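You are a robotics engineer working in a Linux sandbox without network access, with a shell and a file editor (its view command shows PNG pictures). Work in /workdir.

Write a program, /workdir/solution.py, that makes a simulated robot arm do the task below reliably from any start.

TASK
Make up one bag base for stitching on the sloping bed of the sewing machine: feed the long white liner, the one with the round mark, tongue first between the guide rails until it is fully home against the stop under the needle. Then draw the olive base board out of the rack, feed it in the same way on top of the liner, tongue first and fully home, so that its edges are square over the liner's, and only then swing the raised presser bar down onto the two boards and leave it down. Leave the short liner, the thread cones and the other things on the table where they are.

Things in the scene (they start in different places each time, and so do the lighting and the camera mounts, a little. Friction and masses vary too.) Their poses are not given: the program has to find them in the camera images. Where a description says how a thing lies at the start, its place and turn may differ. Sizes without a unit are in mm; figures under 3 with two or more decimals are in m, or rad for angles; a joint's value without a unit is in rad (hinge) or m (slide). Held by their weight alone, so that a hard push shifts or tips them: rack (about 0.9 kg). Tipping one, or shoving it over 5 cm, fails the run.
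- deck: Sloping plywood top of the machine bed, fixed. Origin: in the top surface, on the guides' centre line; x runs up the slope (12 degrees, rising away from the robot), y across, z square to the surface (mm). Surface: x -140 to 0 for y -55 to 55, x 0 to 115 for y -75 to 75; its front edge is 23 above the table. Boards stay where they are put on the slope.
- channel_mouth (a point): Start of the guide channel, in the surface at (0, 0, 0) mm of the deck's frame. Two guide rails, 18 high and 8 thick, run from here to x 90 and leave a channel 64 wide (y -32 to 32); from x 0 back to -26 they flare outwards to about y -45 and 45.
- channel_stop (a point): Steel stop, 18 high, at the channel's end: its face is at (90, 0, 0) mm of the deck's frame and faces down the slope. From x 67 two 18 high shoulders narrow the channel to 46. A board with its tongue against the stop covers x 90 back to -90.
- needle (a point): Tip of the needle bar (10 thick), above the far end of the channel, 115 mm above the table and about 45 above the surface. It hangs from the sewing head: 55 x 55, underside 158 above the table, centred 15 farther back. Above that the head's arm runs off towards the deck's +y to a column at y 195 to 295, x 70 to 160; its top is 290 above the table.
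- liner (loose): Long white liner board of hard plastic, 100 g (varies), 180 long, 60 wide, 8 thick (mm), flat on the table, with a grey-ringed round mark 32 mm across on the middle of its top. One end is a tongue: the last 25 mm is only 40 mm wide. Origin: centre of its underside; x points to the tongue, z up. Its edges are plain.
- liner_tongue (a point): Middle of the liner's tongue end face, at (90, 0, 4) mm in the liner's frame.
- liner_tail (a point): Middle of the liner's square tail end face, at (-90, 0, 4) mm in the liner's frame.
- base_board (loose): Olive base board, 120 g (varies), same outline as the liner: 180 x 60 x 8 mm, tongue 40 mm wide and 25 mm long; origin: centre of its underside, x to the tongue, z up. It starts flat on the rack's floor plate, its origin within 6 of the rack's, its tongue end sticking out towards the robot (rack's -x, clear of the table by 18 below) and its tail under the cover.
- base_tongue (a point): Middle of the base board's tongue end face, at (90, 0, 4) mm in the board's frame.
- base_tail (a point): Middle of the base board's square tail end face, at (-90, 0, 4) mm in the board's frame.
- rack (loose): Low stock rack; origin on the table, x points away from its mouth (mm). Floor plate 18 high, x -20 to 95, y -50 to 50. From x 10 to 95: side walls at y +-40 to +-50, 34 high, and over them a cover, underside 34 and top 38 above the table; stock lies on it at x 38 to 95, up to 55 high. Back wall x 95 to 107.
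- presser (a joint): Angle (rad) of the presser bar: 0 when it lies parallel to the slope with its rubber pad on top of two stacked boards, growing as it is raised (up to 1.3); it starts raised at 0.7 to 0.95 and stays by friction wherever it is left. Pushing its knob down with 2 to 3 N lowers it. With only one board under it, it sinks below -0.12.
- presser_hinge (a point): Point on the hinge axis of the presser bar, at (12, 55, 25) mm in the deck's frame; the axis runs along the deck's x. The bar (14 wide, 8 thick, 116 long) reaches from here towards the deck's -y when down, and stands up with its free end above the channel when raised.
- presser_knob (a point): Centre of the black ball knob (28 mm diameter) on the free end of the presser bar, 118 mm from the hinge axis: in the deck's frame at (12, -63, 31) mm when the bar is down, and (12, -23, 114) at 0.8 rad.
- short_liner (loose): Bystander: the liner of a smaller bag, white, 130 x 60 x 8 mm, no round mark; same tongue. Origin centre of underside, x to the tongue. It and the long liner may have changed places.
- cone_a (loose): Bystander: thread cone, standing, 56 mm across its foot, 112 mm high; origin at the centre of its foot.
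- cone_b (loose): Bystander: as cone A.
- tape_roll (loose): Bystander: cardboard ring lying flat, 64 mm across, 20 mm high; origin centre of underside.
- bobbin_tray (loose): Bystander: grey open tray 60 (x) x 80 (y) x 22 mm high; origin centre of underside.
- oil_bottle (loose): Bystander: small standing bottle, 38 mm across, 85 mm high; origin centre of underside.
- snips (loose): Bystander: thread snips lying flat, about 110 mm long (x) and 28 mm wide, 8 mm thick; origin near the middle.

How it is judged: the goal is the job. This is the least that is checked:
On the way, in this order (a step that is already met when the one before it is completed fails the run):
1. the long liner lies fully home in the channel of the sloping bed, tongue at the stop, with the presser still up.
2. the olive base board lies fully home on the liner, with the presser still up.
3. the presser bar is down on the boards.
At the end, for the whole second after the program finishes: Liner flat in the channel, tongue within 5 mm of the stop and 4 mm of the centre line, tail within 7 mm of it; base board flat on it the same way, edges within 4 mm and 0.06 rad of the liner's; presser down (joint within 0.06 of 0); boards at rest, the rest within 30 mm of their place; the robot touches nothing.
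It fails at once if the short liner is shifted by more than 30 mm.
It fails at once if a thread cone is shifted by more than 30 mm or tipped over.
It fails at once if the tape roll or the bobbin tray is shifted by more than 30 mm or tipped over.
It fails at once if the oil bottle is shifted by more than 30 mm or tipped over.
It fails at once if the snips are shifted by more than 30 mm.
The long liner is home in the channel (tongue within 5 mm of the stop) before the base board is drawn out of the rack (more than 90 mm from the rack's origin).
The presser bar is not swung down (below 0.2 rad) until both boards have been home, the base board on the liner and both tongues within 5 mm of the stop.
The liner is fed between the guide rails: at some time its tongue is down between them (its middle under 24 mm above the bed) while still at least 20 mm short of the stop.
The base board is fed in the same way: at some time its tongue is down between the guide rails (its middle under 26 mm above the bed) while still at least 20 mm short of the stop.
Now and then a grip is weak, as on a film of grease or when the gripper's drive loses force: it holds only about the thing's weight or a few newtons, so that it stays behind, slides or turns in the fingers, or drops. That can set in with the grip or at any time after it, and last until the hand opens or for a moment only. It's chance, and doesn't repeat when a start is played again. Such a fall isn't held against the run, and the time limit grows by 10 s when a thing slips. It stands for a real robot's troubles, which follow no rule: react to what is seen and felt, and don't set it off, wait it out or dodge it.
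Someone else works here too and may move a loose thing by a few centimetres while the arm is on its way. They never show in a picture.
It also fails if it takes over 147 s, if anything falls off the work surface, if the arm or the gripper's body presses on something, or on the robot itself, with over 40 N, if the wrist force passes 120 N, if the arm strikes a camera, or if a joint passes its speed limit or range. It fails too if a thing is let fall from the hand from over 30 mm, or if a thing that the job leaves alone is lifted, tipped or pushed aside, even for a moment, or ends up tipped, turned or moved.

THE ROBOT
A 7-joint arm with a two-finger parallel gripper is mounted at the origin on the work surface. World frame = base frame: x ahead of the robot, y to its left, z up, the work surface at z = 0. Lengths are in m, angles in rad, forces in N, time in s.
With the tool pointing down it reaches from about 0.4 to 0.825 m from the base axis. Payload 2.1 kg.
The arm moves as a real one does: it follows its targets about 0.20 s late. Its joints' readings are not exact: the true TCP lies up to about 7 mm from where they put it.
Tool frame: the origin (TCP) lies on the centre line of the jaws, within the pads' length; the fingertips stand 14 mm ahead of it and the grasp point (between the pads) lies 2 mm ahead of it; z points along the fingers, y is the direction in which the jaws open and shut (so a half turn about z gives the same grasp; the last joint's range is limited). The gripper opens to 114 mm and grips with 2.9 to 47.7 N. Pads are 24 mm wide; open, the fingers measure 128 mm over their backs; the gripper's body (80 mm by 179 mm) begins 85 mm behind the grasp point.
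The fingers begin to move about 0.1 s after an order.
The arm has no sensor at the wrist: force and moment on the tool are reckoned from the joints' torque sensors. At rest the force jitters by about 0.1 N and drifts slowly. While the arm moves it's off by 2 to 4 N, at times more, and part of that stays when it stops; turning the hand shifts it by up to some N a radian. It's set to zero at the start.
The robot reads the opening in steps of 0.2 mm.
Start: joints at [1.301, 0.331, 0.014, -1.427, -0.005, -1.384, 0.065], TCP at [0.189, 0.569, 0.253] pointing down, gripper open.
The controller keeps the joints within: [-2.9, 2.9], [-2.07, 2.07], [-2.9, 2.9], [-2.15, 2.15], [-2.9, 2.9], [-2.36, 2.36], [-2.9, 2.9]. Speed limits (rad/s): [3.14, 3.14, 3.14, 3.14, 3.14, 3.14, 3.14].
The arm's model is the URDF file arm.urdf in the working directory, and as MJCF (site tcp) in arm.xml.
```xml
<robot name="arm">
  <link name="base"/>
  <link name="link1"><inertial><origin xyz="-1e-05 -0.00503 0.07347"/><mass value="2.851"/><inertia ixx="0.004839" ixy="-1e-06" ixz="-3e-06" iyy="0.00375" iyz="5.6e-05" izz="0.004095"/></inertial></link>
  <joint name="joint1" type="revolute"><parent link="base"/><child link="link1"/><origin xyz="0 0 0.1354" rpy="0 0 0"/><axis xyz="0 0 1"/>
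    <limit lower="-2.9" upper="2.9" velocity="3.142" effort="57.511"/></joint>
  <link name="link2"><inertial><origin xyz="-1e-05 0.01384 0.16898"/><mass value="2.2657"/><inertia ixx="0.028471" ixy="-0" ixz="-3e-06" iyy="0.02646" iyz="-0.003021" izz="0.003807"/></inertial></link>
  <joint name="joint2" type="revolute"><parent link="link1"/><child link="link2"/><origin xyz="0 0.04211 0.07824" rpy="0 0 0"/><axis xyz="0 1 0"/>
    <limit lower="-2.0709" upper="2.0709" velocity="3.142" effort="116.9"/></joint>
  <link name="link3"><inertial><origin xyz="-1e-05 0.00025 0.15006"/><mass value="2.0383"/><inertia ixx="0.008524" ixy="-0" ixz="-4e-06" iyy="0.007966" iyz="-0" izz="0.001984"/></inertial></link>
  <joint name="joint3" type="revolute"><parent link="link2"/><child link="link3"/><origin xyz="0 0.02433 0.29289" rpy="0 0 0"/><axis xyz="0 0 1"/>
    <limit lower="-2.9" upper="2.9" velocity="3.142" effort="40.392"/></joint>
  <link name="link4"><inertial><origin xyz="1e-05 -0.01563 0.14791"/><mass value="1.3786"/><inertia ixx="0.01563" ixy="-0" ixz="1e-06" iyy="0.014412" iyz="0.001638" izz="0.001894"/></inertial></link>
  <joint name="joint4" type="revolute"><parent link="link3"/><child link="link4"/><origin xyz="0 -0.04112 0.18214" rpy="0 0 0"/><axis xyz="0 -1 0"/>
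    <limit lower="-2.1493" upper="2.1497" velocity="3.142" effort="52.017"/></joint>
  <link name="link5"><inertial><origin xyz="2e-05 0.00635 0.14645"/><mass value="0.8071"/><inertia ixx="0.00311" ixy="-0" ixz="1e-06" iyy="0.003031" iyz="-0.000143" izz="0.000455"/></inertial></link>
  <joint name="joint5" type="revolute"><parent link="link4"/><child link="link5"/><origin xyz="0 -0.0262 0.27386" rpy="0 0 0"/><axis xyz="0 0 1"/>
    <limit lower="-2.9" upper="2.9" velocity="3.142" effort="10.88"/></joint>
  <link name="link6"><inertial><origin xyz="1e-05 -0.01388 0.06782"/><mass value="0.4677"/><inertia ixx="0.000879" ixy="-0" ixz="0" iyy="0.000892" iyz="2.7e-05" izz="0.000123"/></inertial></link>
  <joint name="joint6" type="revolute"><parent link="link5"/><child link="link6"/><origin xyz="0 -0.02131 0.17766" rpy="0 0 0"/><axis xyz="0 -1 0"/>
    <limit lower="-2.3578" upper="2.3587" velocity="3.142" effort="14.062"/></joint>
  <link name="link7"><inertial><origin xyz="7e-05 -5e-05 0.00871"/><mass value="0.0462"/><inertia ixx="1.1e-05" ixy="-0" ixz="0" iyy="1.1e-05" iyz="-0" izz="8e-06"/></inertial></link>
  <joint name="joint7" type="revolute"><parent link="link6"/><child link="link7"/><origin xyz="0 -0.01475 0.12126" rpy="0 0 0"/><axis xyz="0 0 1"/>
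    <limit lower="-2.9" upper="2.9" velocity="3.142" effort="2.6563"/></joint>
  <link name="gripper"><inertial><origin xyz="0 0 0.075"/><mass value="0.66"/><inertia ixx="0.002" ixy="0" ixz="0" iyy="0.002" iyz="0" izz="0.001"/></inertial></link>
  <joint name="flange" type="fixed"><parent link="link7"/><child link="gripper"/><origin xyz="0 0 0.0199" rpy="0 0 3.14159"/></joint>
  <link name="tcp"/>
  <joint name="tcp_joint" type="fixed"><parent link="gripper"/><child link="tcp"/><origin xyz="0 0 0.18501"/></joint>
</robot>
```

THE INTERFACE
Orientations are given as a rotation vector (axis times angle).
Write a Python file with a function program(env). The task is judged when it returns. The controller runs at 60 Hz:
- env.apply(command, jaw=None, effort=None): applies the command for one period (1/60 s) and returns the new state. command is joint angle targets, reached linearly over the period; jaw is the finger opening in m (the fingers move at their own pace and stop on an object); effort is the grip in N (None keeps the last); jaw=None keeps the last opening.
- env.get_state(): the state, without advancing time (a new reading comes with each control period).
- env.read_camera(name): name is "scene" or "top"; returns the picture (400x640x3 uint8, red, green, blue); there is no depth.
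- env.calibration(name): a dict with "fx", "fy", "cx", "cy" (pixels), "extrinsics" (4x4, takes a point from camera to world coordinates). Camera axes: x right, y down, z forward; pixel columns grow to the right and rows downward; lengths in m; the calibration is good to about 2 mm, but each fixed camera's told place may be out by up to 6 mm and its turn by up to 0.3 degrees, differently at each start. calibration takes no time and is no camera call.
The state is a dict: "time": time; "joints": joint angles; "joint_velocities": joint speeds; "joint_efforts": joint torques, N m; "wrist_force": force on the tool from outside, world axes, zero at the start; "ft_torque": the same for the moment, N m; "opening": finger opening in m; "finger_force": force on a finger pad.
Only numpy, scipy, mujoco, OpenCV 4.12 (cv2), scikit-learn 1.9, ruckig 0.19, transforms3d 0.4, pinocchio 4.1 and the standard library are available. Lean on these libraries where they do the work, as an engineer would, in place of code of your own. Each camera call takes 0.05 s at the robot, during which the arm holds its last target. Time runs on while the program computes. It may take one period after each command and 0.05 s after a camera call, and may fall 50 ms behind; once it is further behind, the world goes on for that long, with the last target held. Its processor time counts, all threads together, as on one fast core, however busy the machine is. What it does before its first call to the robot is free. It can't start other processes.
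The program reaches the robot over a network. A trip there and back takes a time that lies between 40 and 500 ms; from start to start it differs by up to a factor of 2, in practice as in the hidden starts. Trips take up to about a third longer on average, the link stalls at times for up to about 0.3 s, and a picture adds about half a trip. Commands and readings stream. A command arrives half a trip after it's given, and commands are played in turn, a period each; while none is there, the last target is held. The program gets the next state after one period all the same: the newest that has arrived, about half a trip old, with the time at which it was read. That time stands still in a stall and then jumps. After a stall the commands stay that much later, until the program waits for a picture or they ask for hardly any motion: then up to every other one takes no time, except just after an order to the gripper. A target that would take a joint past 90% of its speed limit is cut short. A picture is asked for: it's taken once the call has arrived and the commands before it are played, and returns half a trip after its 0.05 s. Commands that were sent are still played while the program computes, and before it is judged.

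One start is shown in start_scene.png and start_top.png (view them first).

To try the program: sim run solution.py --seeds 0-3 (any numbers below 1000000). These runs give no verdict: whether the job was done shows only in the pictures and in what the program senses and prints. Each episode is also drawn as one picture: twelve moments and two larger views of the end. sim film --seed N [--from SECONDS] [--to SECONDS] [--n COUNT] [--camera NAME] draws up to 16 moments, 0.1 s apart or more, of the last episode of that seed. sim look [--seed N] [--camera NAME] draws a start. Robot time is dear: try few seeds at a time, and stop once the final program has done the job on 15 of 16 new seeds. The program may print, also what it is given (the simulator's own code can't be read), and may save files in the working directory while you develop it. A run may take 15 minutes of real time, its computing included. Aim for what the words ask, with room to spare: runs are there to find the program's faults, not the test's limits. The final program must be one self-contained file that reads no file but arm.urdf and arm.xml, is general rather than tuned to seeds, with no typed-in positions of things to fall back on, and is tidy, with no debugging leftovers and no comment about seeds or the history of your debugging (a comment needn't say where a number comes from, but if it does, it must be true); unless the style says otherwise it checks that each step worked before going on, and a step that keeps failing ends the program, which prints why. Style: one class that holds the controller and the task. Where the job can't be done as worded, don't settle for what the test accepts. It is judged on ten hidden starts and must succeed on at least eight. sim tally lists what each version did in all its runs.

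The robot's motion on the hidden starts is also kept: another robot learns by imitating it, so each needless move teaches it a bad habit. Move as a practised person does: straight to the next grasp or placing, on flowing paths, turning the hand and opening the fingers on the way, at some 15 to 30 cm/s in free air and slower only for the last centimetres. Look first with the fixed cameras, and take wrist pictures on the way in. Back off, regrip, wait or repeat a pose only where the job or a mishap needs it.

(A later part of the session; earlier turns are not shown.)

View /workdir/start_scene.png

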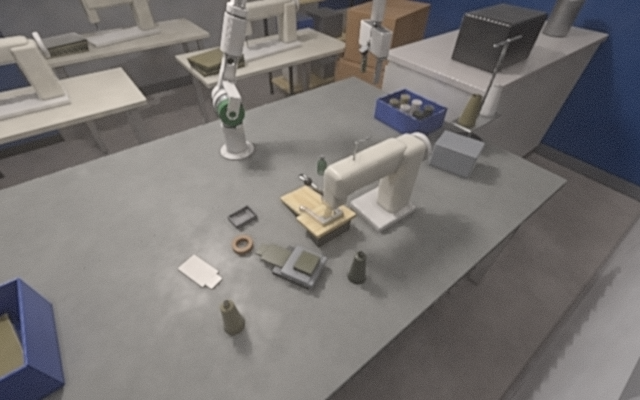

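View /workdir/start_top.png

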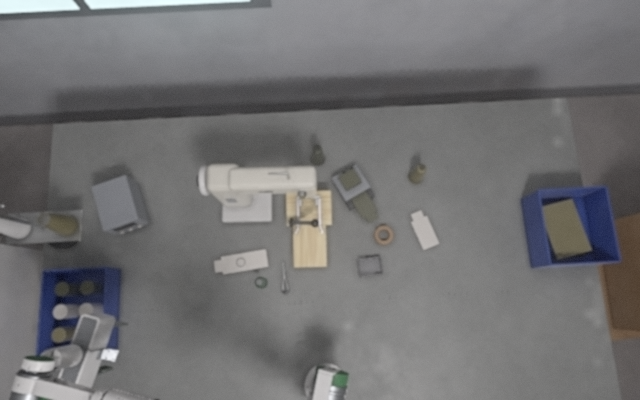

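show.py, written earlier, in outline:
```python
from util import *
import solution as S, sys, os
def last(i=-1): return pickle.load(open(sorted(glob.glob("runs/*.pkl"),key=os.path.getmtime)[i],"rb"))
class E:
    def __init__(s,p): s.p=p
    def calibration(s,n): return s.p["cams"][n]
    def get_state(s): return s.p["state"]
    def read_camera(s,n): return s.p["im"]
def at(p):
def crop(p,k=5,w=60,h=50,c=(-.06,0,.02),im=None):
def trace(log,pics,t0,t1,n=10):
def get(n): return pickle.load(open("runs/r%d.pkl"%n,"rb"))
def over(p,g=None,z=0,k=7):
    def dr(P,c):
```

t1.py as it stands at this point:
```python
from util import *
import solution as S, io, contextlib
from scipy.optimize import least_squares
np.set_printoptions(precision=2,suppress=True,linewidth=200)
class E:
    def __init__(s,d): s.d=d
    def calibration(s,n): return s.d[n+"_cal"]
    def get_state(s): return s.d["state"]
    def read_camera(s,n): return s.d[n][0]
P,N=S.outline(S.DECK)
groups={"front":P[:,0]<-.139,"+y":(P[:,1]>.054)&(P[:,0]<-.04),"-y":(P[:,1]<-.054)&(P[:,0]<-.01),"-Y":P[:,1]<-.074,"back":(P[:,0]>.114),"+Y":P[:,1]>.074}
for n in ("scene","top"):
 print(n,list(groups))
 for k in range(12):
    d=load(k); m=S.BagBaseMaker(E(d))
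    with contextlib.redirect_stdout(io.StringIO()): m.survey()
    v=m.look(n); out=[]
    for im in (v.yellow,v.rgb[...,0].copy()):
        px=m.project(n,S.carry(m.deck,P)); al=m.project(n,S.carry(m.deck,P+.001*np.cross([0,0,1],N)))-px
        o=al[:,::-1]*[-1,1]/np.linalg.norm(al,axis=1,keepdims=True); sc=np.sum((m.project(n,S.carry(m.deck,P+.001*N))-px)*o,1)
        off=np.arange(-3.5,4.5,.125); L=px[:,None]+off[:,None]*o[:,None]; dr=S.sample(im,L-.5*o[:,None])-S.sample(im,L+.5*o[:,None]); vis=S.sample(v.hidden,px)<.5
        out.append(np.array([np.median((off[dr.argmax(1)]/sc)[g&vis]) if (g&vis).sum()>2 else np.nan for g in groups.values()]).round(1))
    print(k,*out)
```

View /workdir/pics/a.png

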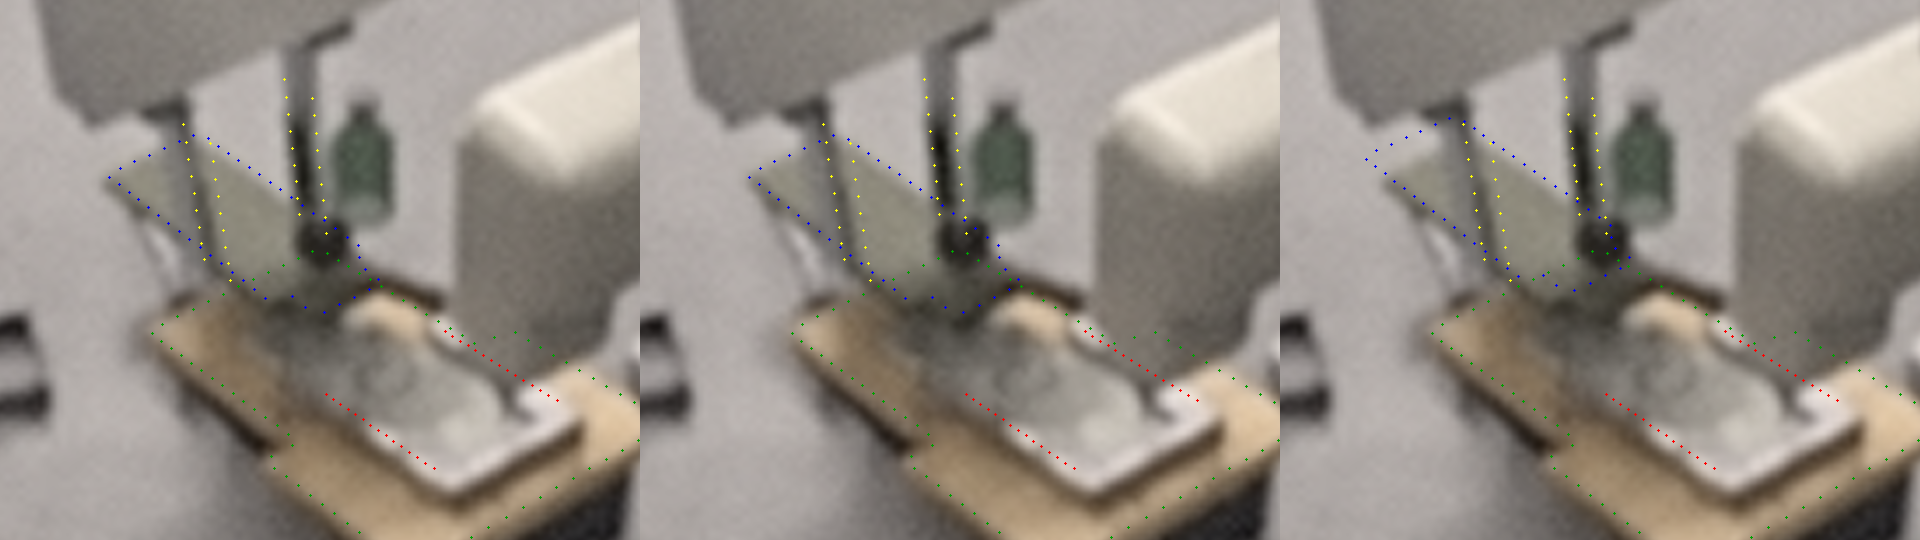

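```bash
cd /workdir && cat > t1.py <<'E'
from show import *
log,pics=get(2330375); p=pics[5]; m=at(p); v=m.look("scene")
ims=[]
for ch,lo,hi in (("olive",-10,60),("drab",-45,-5),("green",0,.04),("yellow",-5,40),("grey",20,200),("white",10,60)):
    a=((getattr(v,ch)-lo)/(hi-lo)*255).clip(0,255).astype(np.uint8); a=np.dstack([a]*3); a[...,0]=np.maximum(a[...,0],v.hidden*90)
    ims.append(crop(p,im=a,c=(-.09,0,.04)))
grid(ims)
print(len(glob.glob("runs/*.pkl")))
E
python3 t1.py; ls runs | tail -3; cat util.py
```

View /workdir/pics/a.png

```text
47
r2322923.pkl
r2328942.pkl
r2330375.pkl
import numpy as np, pickle, glob, cv2
def load(k): return pickle.load(open(glob.glob("data/cap_%d_*"%k)[0],"rb"))
def proj(c,P):
    T=np.array(c["extrinsics"]); p=(np.asarray(P,float)-T[:3,3])@T[:3,:3]
    return np.stack([c["fx"]*p[...,0]/p[...,2]+c["cx"],c["fy"]*p[...,1]/p[...,2]+c["cy"]],-1)
def save(n,im): cv2.imwrite("pics/"+n,im[...,::-1])
def rect(c,im,z,x0=0.2,x1=0.95,y0=-0.65,y1=0.6,s=0.002):
    X,Y=np.meshgrid(np.arange(x1,x0,-s),np.arange(y1,y0,-s),indexing="ij")
    uv=proj(c,np.stack([X,Y,0*X+z],-1)).astype(np.float32)
    return cv2.remap(im,uv[...,0],uv[...,1],cv2.INTER_CUBIC)
```

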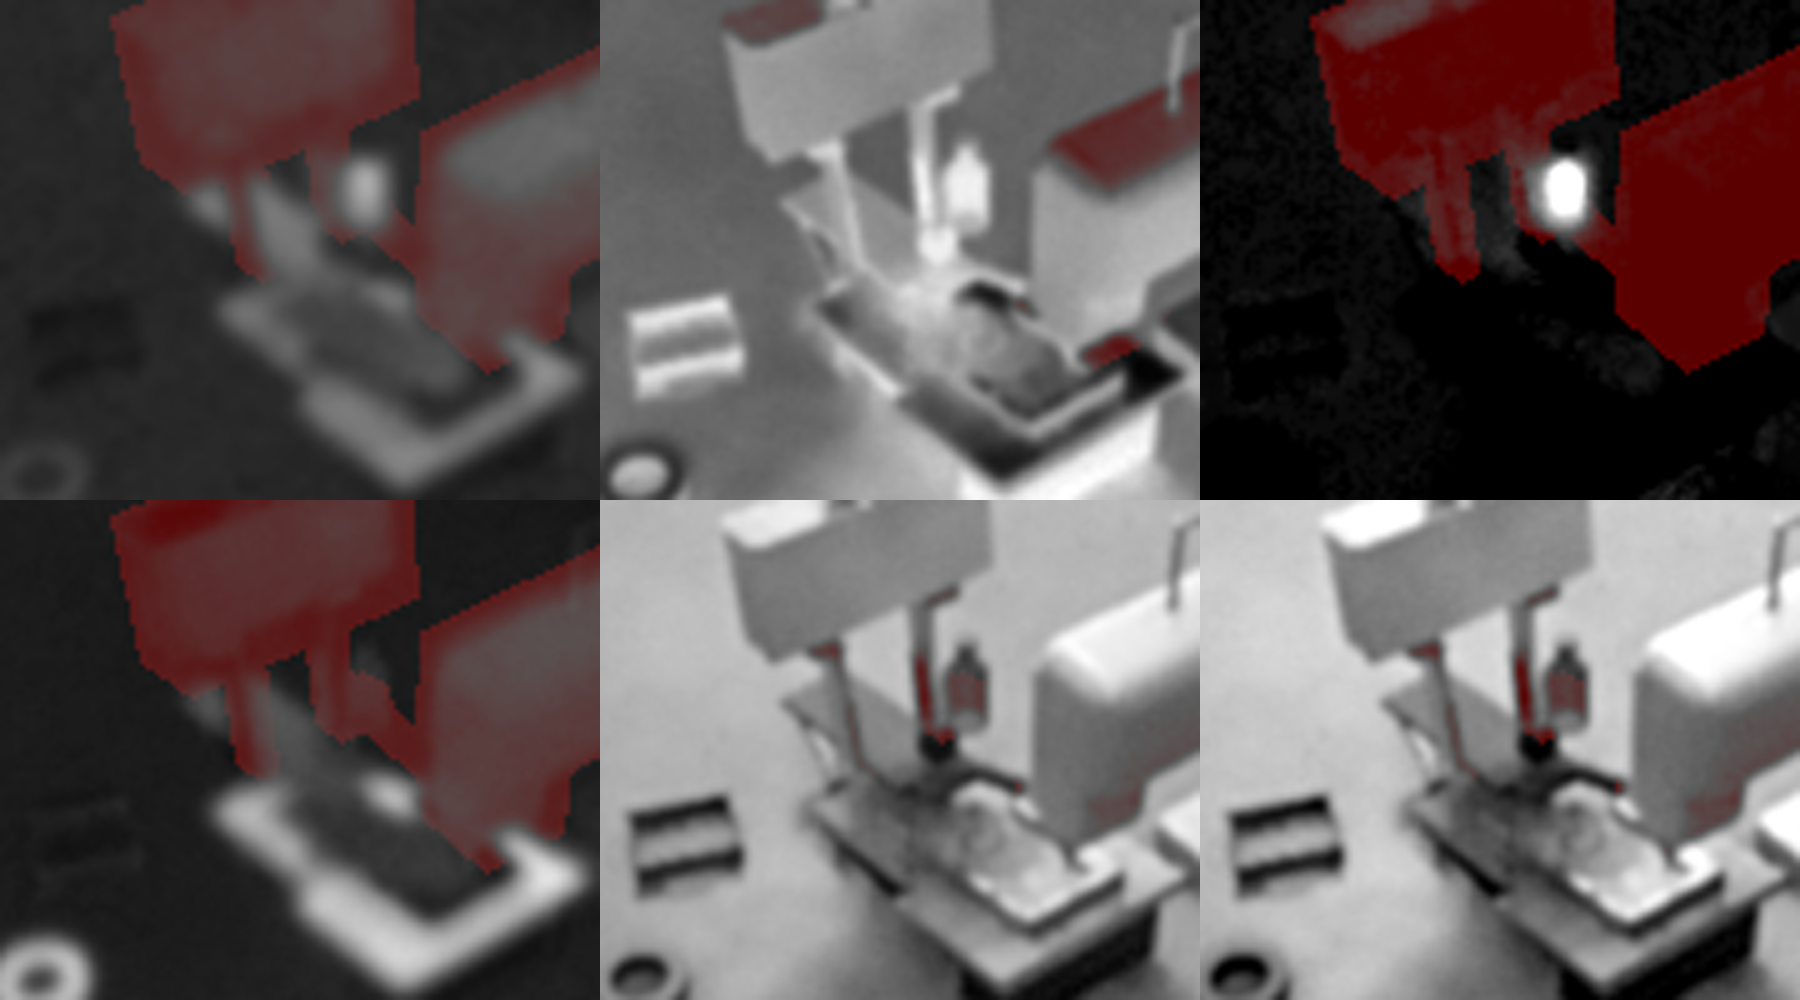

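```bash
cd /workdir && cat > t2.py <<'E'
from show import *
np.set_printoptions(precision=1,suppress=True,linewidth=200)
B0=S.BRACKET; ims=[]; seen=set()
for f in sorted(glob.glob("runs/*.pkl"),key=os.path.getmtime):
    try: log,pics=pickle.load(open(f,"rb"))
    except Exception: continue
    for i,p in enumerate(pics):
        if p["deck"] is None or p["name"]!="scene" or abs(p["state"]["opening"]-.06)>.003: continue
        m=at(p); r=S.relative(m.deck,m.hand)
        if not -.108<r[0]<-.09: continue
        key=tuple(np.round(S.coords(pics[2]["deck"])[:2]*100)) 
        exp=m.hand@S.frame(-.016,0,-.001); out=[]
        for B in (B0,((-0.065,-0.025,0.115),(0,0.025,0.150))):
            S.BRACKET=B; v=m.look("scene")
            tail=m.edge[0][m.edge[0][:,0]<-.0899]+[0,0,.008]
            vis=m.visible_share("scene",S.transform(exp,tail),p["state"]["joints"])
            for part in (S.WHOLE,(-1,.03)):
                po,q=m.find(v,"olive",exp,(.032,.02),[-.06,0,.06],part); e=S.relative(exp,po)
                out.append("%6.1f %5.1f %5.1f q%.2f"%(e[0]*1e3,e[1]*1e3,e[3]*57.3,q))
            out.append("v%.1f"%vis)
        S.BRACKET=B0
        print(f[5:],i," | ".join(out))
        if key not in seen: seen.add(key); ims.append(cv2.resize(over(p,.016),None,fx=.6,fy=.6,interpolation=cv2.INTER_AREA))
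grid(ims[:20],5)
E
python3 t2.py
```

View /workdir/pics/a.png

```text
r2238901.pkl 5   -9.2  -9.0   2.2 q0.65 |    0.3  -9.3   1.2 q0.78 | v0.0 |   -9.2  -9.0   2.2 q0.65 |    0.3  -9.3   1.2 q0.78 | v0.0
r2243068.pkl 5  -19.5   1.8   0.3 q0.79 |  -20.1  -1.9  -4.1 q0.88 | v0.8 |  -19.5   1.8   0.3 q0.79 |  -20.1  -1.9  -4.1 q0.88 | v0.8
r2243217.pkl 6   -5.5  -4.1  -7.3 q0.62 |   -5.1   5.4   2.5 q0.77 | v1.0 |   -5.5  -4.1  -7.3 q0.62 |   -5.1   5.4   2.5 q0.77 | v1.0
r2243296.pkl 6   -1.7  -2.3   3.0 q0.87 |    2.2  -6.4  -2.7 q0.95 | v0.6 |   -1.7  -2.3   3.0 q0.87 |    2.2  -6.4  -2.7 q0.95 | v0.6
r2243548.pkl 6   -2.5  -1.3  -0.2 q0.72 |    3.2  -9.3  -8.6 q0.97 | v0.7 |   -2.5  -1.3  -0.2 q0.72 |    3.2  -9.3  -8.6 q0.97 | v0.7
r2245658.pkl 4   32.1  12.6   4.2 q0.38 |   32.2  11.7  12.7 q0.30 | v0.6 |   32.1  12.6   4.2 q0.38 |   32.2  11.7  12.7 q0.30 | v0.6
r2247608.pkl 5    0.7  -3.2  -0.2 q0.91 |   12.2  -6.2  -3.8 q0.92 | v0.0 |    0.7  -3.2  -0.2 q0.91 |   12.2  -6.2  -3.8 q0.92 | v0.0
r2247656.pkl 5   -6.8  -2.9   3.9 q0.90 |    1.0  -9.0  -3.8 q0.91 | v0.0 |   -6.8  -2.9   3.9 q0.90 |    1.0  -9.0  -3.8 q0.91 | v0.0
r2247673.pkl 5   -1.3  -1.5   2.9 q0.87 |    3.4  -6.4  -2.7 q1.00 | v0.6 |   -1.3  -1.5   2.9 q0.87 |    3.4  -6.4  -2.7 q1.00 | v0.6
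r2247966.pkl 6   -1.9   1.6  -2.0 q0.63 |    7.7  -4.9  -8.2 q0.87 | v0.7 |   -1.9   1.6  -2.0 q0.63 |    7.7  -4.9  -8.2 q0.87 | v0.7
r2249478.pkl 5    3.2  -2.9   0.3 q0.86 |    7.7  -4.8  -1.7 q0.97 | v0.3 |    3.2  -2.9   0.3 q0.86 |    7.7  -4.8  -1.7 q0.97 | v0.3
r2249496.pkl 5    3.2   5.1  -3.4 q0.73 |    3.1   5.3  -1.9 q1.00 | v0.7 |    3.2   5.1  -3.4 q0.73 |    3.1   5.3  -1.9 q1.00 | v0.7
r2249542.pkl 5    0.7   2.0  -1.8 q0.67 |    9.8  -3.8  -6.1 q0.78 | v0.8 |    0.7   2.0  -1.8 q0.67 |    9.8  -3.8  -6.1 q0.78 | v0.8
r2249680.pkl 6  -18.0   0.7  -1.1 q0.74 |  -14.8  -3.1  -6.7 q0.89 | v0.7 |  -18.0   0.7  -1.1 q0.74 |  -14.8  -3.1  -6.7 q0.89 | v0.7
r2260502.pkl 5    4.1   1.2  -1.1 q0.81 |    8.5  -5.7  -8.5 q0.95 | v0.3 |    4.1   1.2  -1.1 q0.81 |    8.5  -5.7  -8.5 q0.95 | v0.3
r2260517.pkl 5   -1.2   0.6   1.2 q0.73 |    6.3  -5.3  -5.5 q0.86 | v0.8 |   -1.2   0.6   1.2 q0.73 |    6.3  -5.3  -5.5 q0.86 | v0.8
r2260543.pkl 5  -17.9   1.4  -0.5 q0.60 |  -15.7  -0.5  -2.0 q0.62 | v0.5 |  -17.9   1.4  -0.5 q0.60 |  -15.7  -0.5  -2.0 q0.62 | v0.5
r2262450.pkl 5   -7.0  -8.7  -2.3 q0.64 |   -7.7  -7.4  -0.8 q0.85 | v0.0 |   -7.0  -8.7  -2.3 q0.64 |   -7.7  -7.4  -0.8 q0.85 | v0.0
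r2262482.pkl 5    8.1   1.9  -2.7 q0.69 |    8.4   2.2  -1.8 q1.00 | v0.6 |    8.1   1.9  -2.7 q0.69 |    8.4   2.2  -1.8 q1.00 | v0.6
r2262548.pkl 5   -0.3   1.5  -0.1 q0.79 |    6.0  -2.5  -4.6 q0.90 | v0.8 |   -0.3   1.5  -0.1 q0.79 |    6.0  -2.5  -4.6 q0.90 | v0.8
r2265729.pkl 5  -11.6  -9.1  -4.4 q0.60 |   -7.8  -8.4  -3.3 q0.89 | v0.0 |  -11.6  -9.1  -4.4 q0.60 |   -7.8  -8.4  -3.3 q0.89 | v0.0
r2265741.pkl 5    0.8   1.2   0.4 q0.71 |    8.9  -6.8  -8.2 q0.93 | v0.8 |    0.8   1.2   0.4 q0.71 |    8.9  -6.8  -8.2 q0.93 | v0.8
r2265989.pkl 6    4.5   1.8  -2.4 q0.73 |    5.3   1.7  -3.3 q1.00 | v0.6 |    4.5   1.8  -2.4 q0.73 |    5.3   1.7  -3.3 q1.00 | v0.6
r2269202.pkl 5   -2.0   0.8   0.8 q0.75 |    6.5  -2.7  -4.2 q0.97 | v0.8 |   -2.0   0.8   0.8 q0.75 |    6.5  -2.7  -4.2 q0.97 | v0.8
r2270291.pkl 6  -15.5  -0.3   0.3 q0.60 |  -12.3   0.4   1.2 q0.62 | v0.5 |  -15.5  -0.3   0.3 q0.60 |  -12.3   0.4   1.2 q0.62 | v0.5
r2271222.pkl 8  -22.7   3.3   1.9 q0.78 |  -22.1   0.8  -1.6 q0.88 | v0.7 |  -22.7   3.3   1.9 q0.78 |  -22.1   0.8  -1.6 q0.88 | v0.7
r2276213.pkl 5  -16.0 -11.0  -3.8 q0.57 |   -2.3  -8.0   0.6 q0.86 | v0.0 |  -16.0 -11.0  -3.8 q0.57 |   -2.3  -8.0   0.6 q0.86 | v0.0
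r2280110.pkl 5  -12.8 -10.4  -4.2 q0.57 |   -7.7  -7.4  -0.7 q0.83 | v0.0 |  -12.8 -10.4  -4.2 q0.57 |   -7.7  -7.4  -0.7 q0.83 | v0.0
r2284092.pkl 10  -14.0   0.1  -0.4 q0.73 |   -3.9  -4.8  -5.2 q0.92 | v0.5 |  -14.0   0.1  -0.4 q0.73 |   -3.9  -4.8  -5.2 q0.92 | v0.5
r2285712.pkl 5  -10.1  -9.7  -3.7 q0.55 |   -7.7  -7.3  -1.1 q0.78 | v0.0 |  -10.1  -9.7  -3.7 q0.55 |   -7.7  -7.3  -1.1 q0.78 | v0.0
r2290892.pkl 6    2.0  -3.8  -1.8 q0.73 |   31.4 -15.7 -10.8 q0.55 | v0.0 |    2.0  -3.8  -1.8 q0.73 |   31.4 -15.7 -10.8 q0.55 | v0.0
r2300862.pkl 6   -2.8  -5.2   0.7 q0.97 |   -2.0  -4.6   1.4 q1.00 | v0.9 |   -2.8  -5.2   0.7 q0.97 |   -2.0  -4.6   1.4 q1.00 | v0.9
r2311349.pkl 5   -2.6   3.7   0.1 q0.72 |    6.4  -1.3  -5.6 q1.00 | v0.8 |   -2.6   3.7   0.1 q0.72 |    6.4  -1.3  -5.6 q1.00 | v0.8
r2322923.pkl 5   -5.5  -4.5  -3.8 q0.67 |   31.8 -14.7  -9.9 q0.75 | v0.0 |   -5.5  -4.5  -3.8 q0.67 |   31.8 -14.7  -9.9 q0.75 | v0.0
r2328942.pkl 5  -13.1  -4.6  -5.6 q0.68 |   -1.8  -9.4  -9.7 q0.87 | v0.0 |  -13.1  -4.6  -5.6 q0.68 |   -1.8  -9.4  -9.7 q0.87 | v0.0
r2330375.pkl 5  -13.0  -5.7  -4.5 q0.68 |   -0.6  -5.1  -3.4 q0.94 | v0.0 |  -13.0  -5.7  -4.5 q0.68 |   -0.6  -5.1  -3.4 q0.94 | v0.0
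```

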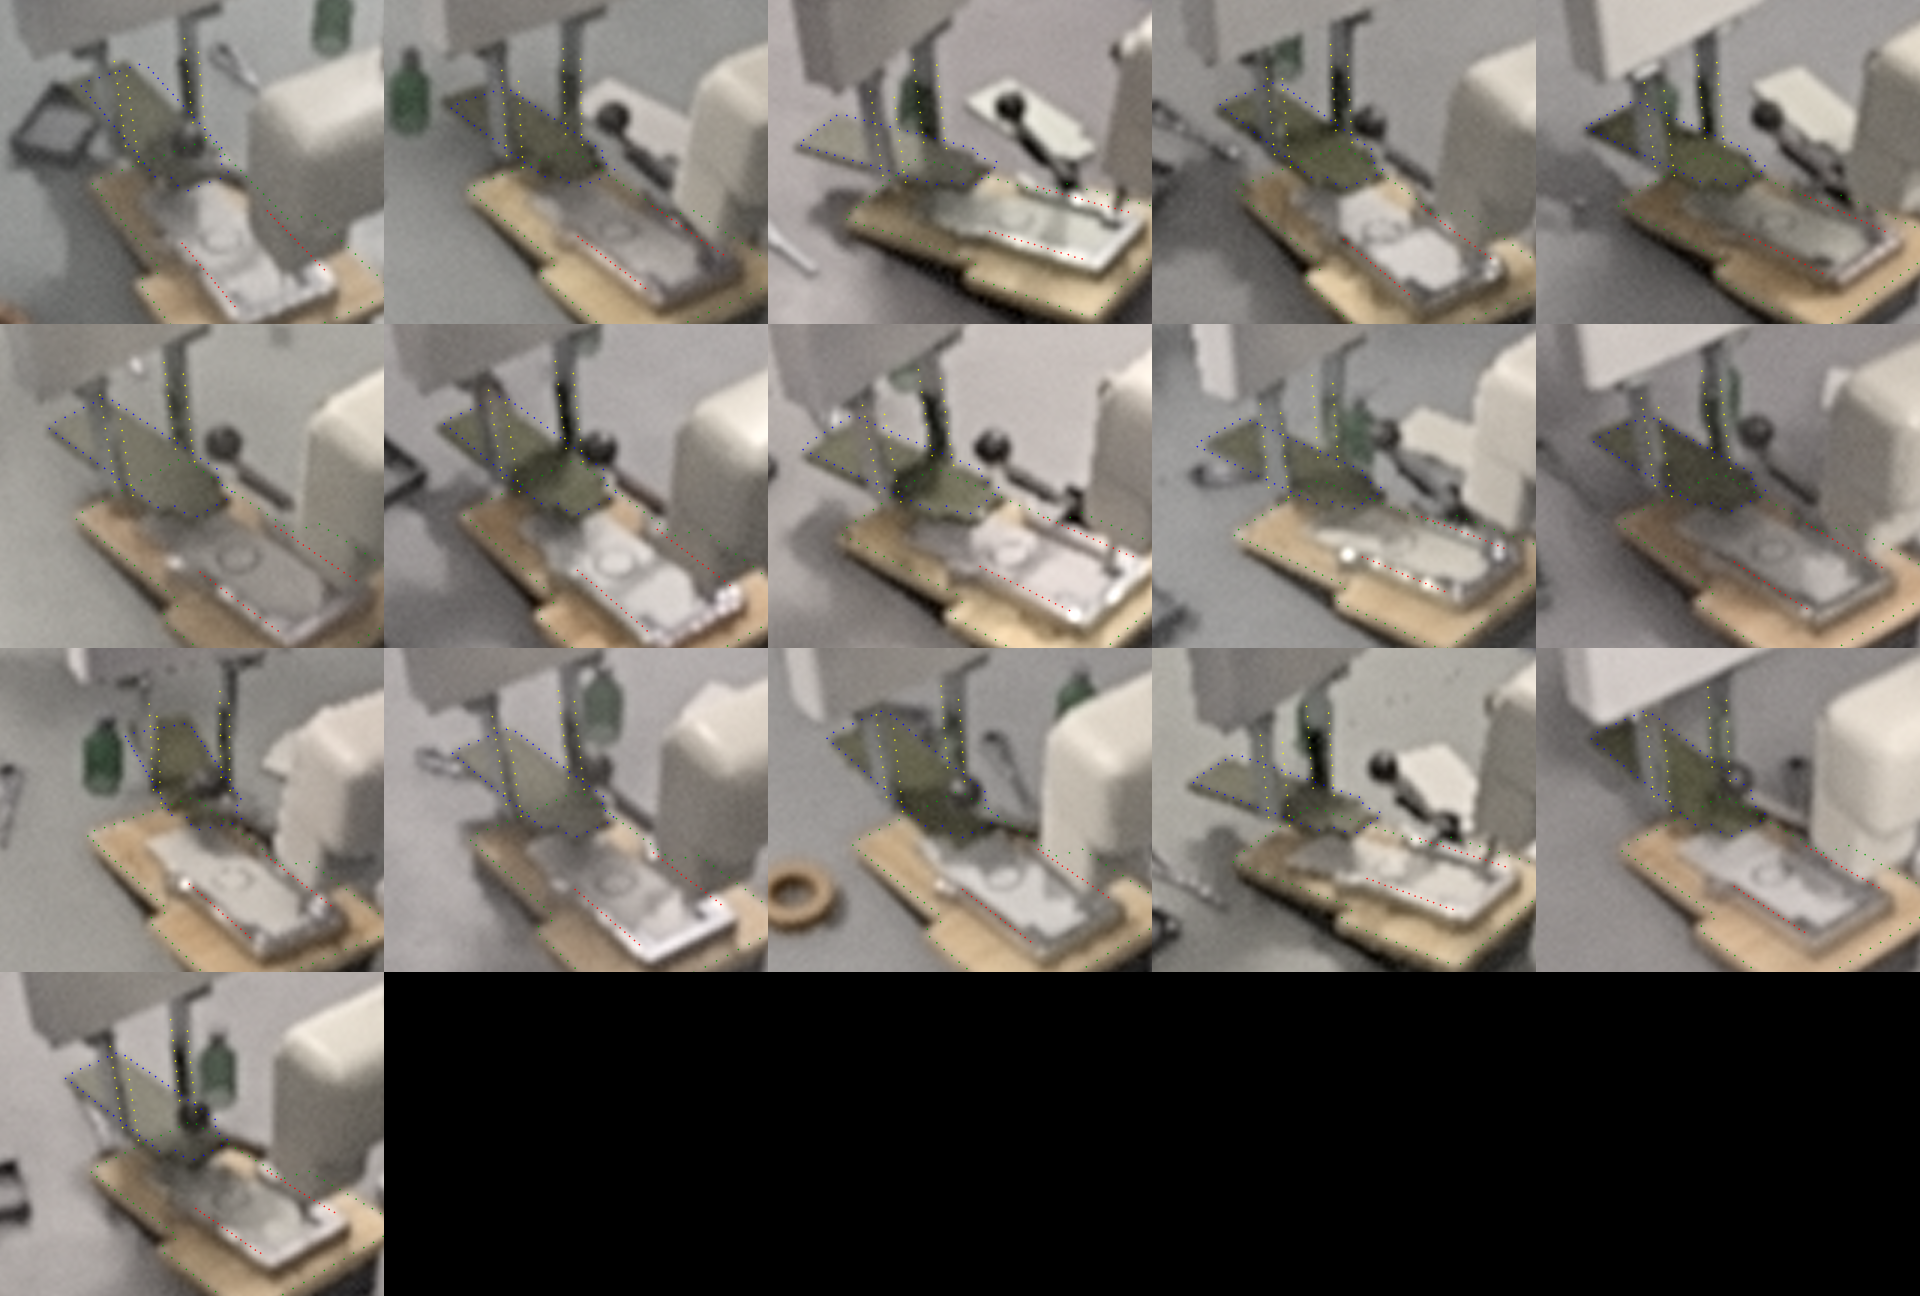

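```bash
cd /workdir && cat > t3.py <<'E'
from show import *
ims=[]
for n,i in ((2238901,5),(2243068,5),(2247608,5),(2249680,6),(2260543,5),(2262450,5),(2271222,8),(2276213,5),(2284092,10),(2290892,6),(2322923,5),(2330375,5)):
    p=get(n)[1][i]; m=at(p); k=6; hand=m.hand
    o=cv2.resize(p["im"],None,fx=k,fy=k,interpolation=cv2.INTER_CUBIC)
    P=lambda X:(m.project("scene",X)*k+k//2).astype(int)
    for box,c in ((S.HAND_BODY,(255,0,0)),(S.BRACKET,(255,255,0))):
        C=S.corners(box); U=P(S.transform(hand,C))
        for a in range(8):
            for b in (1,2,4):
                if not a&b: cv2.line(o,tuple(U[a]),tuple(U[a|b]),c,1)
    for u in P(S.transform(hand@S.frame(-.016,0,.007),m.edge[0][::2])): cv2.circle(o,tuple(u),1,(0,0,255),-1)
    u=P(S.transform(hand,[0,0,.06])); o=o[u[1]-260:u[1]+220,u[0]-240:u[0]+240].copy(); cv2.putText(o,str(n),(5,470),0,.6,(255,255,255)); ims.append(o)
grid(ims,4)
E
python3 t3.py
```

View /workdir/pics/a.png

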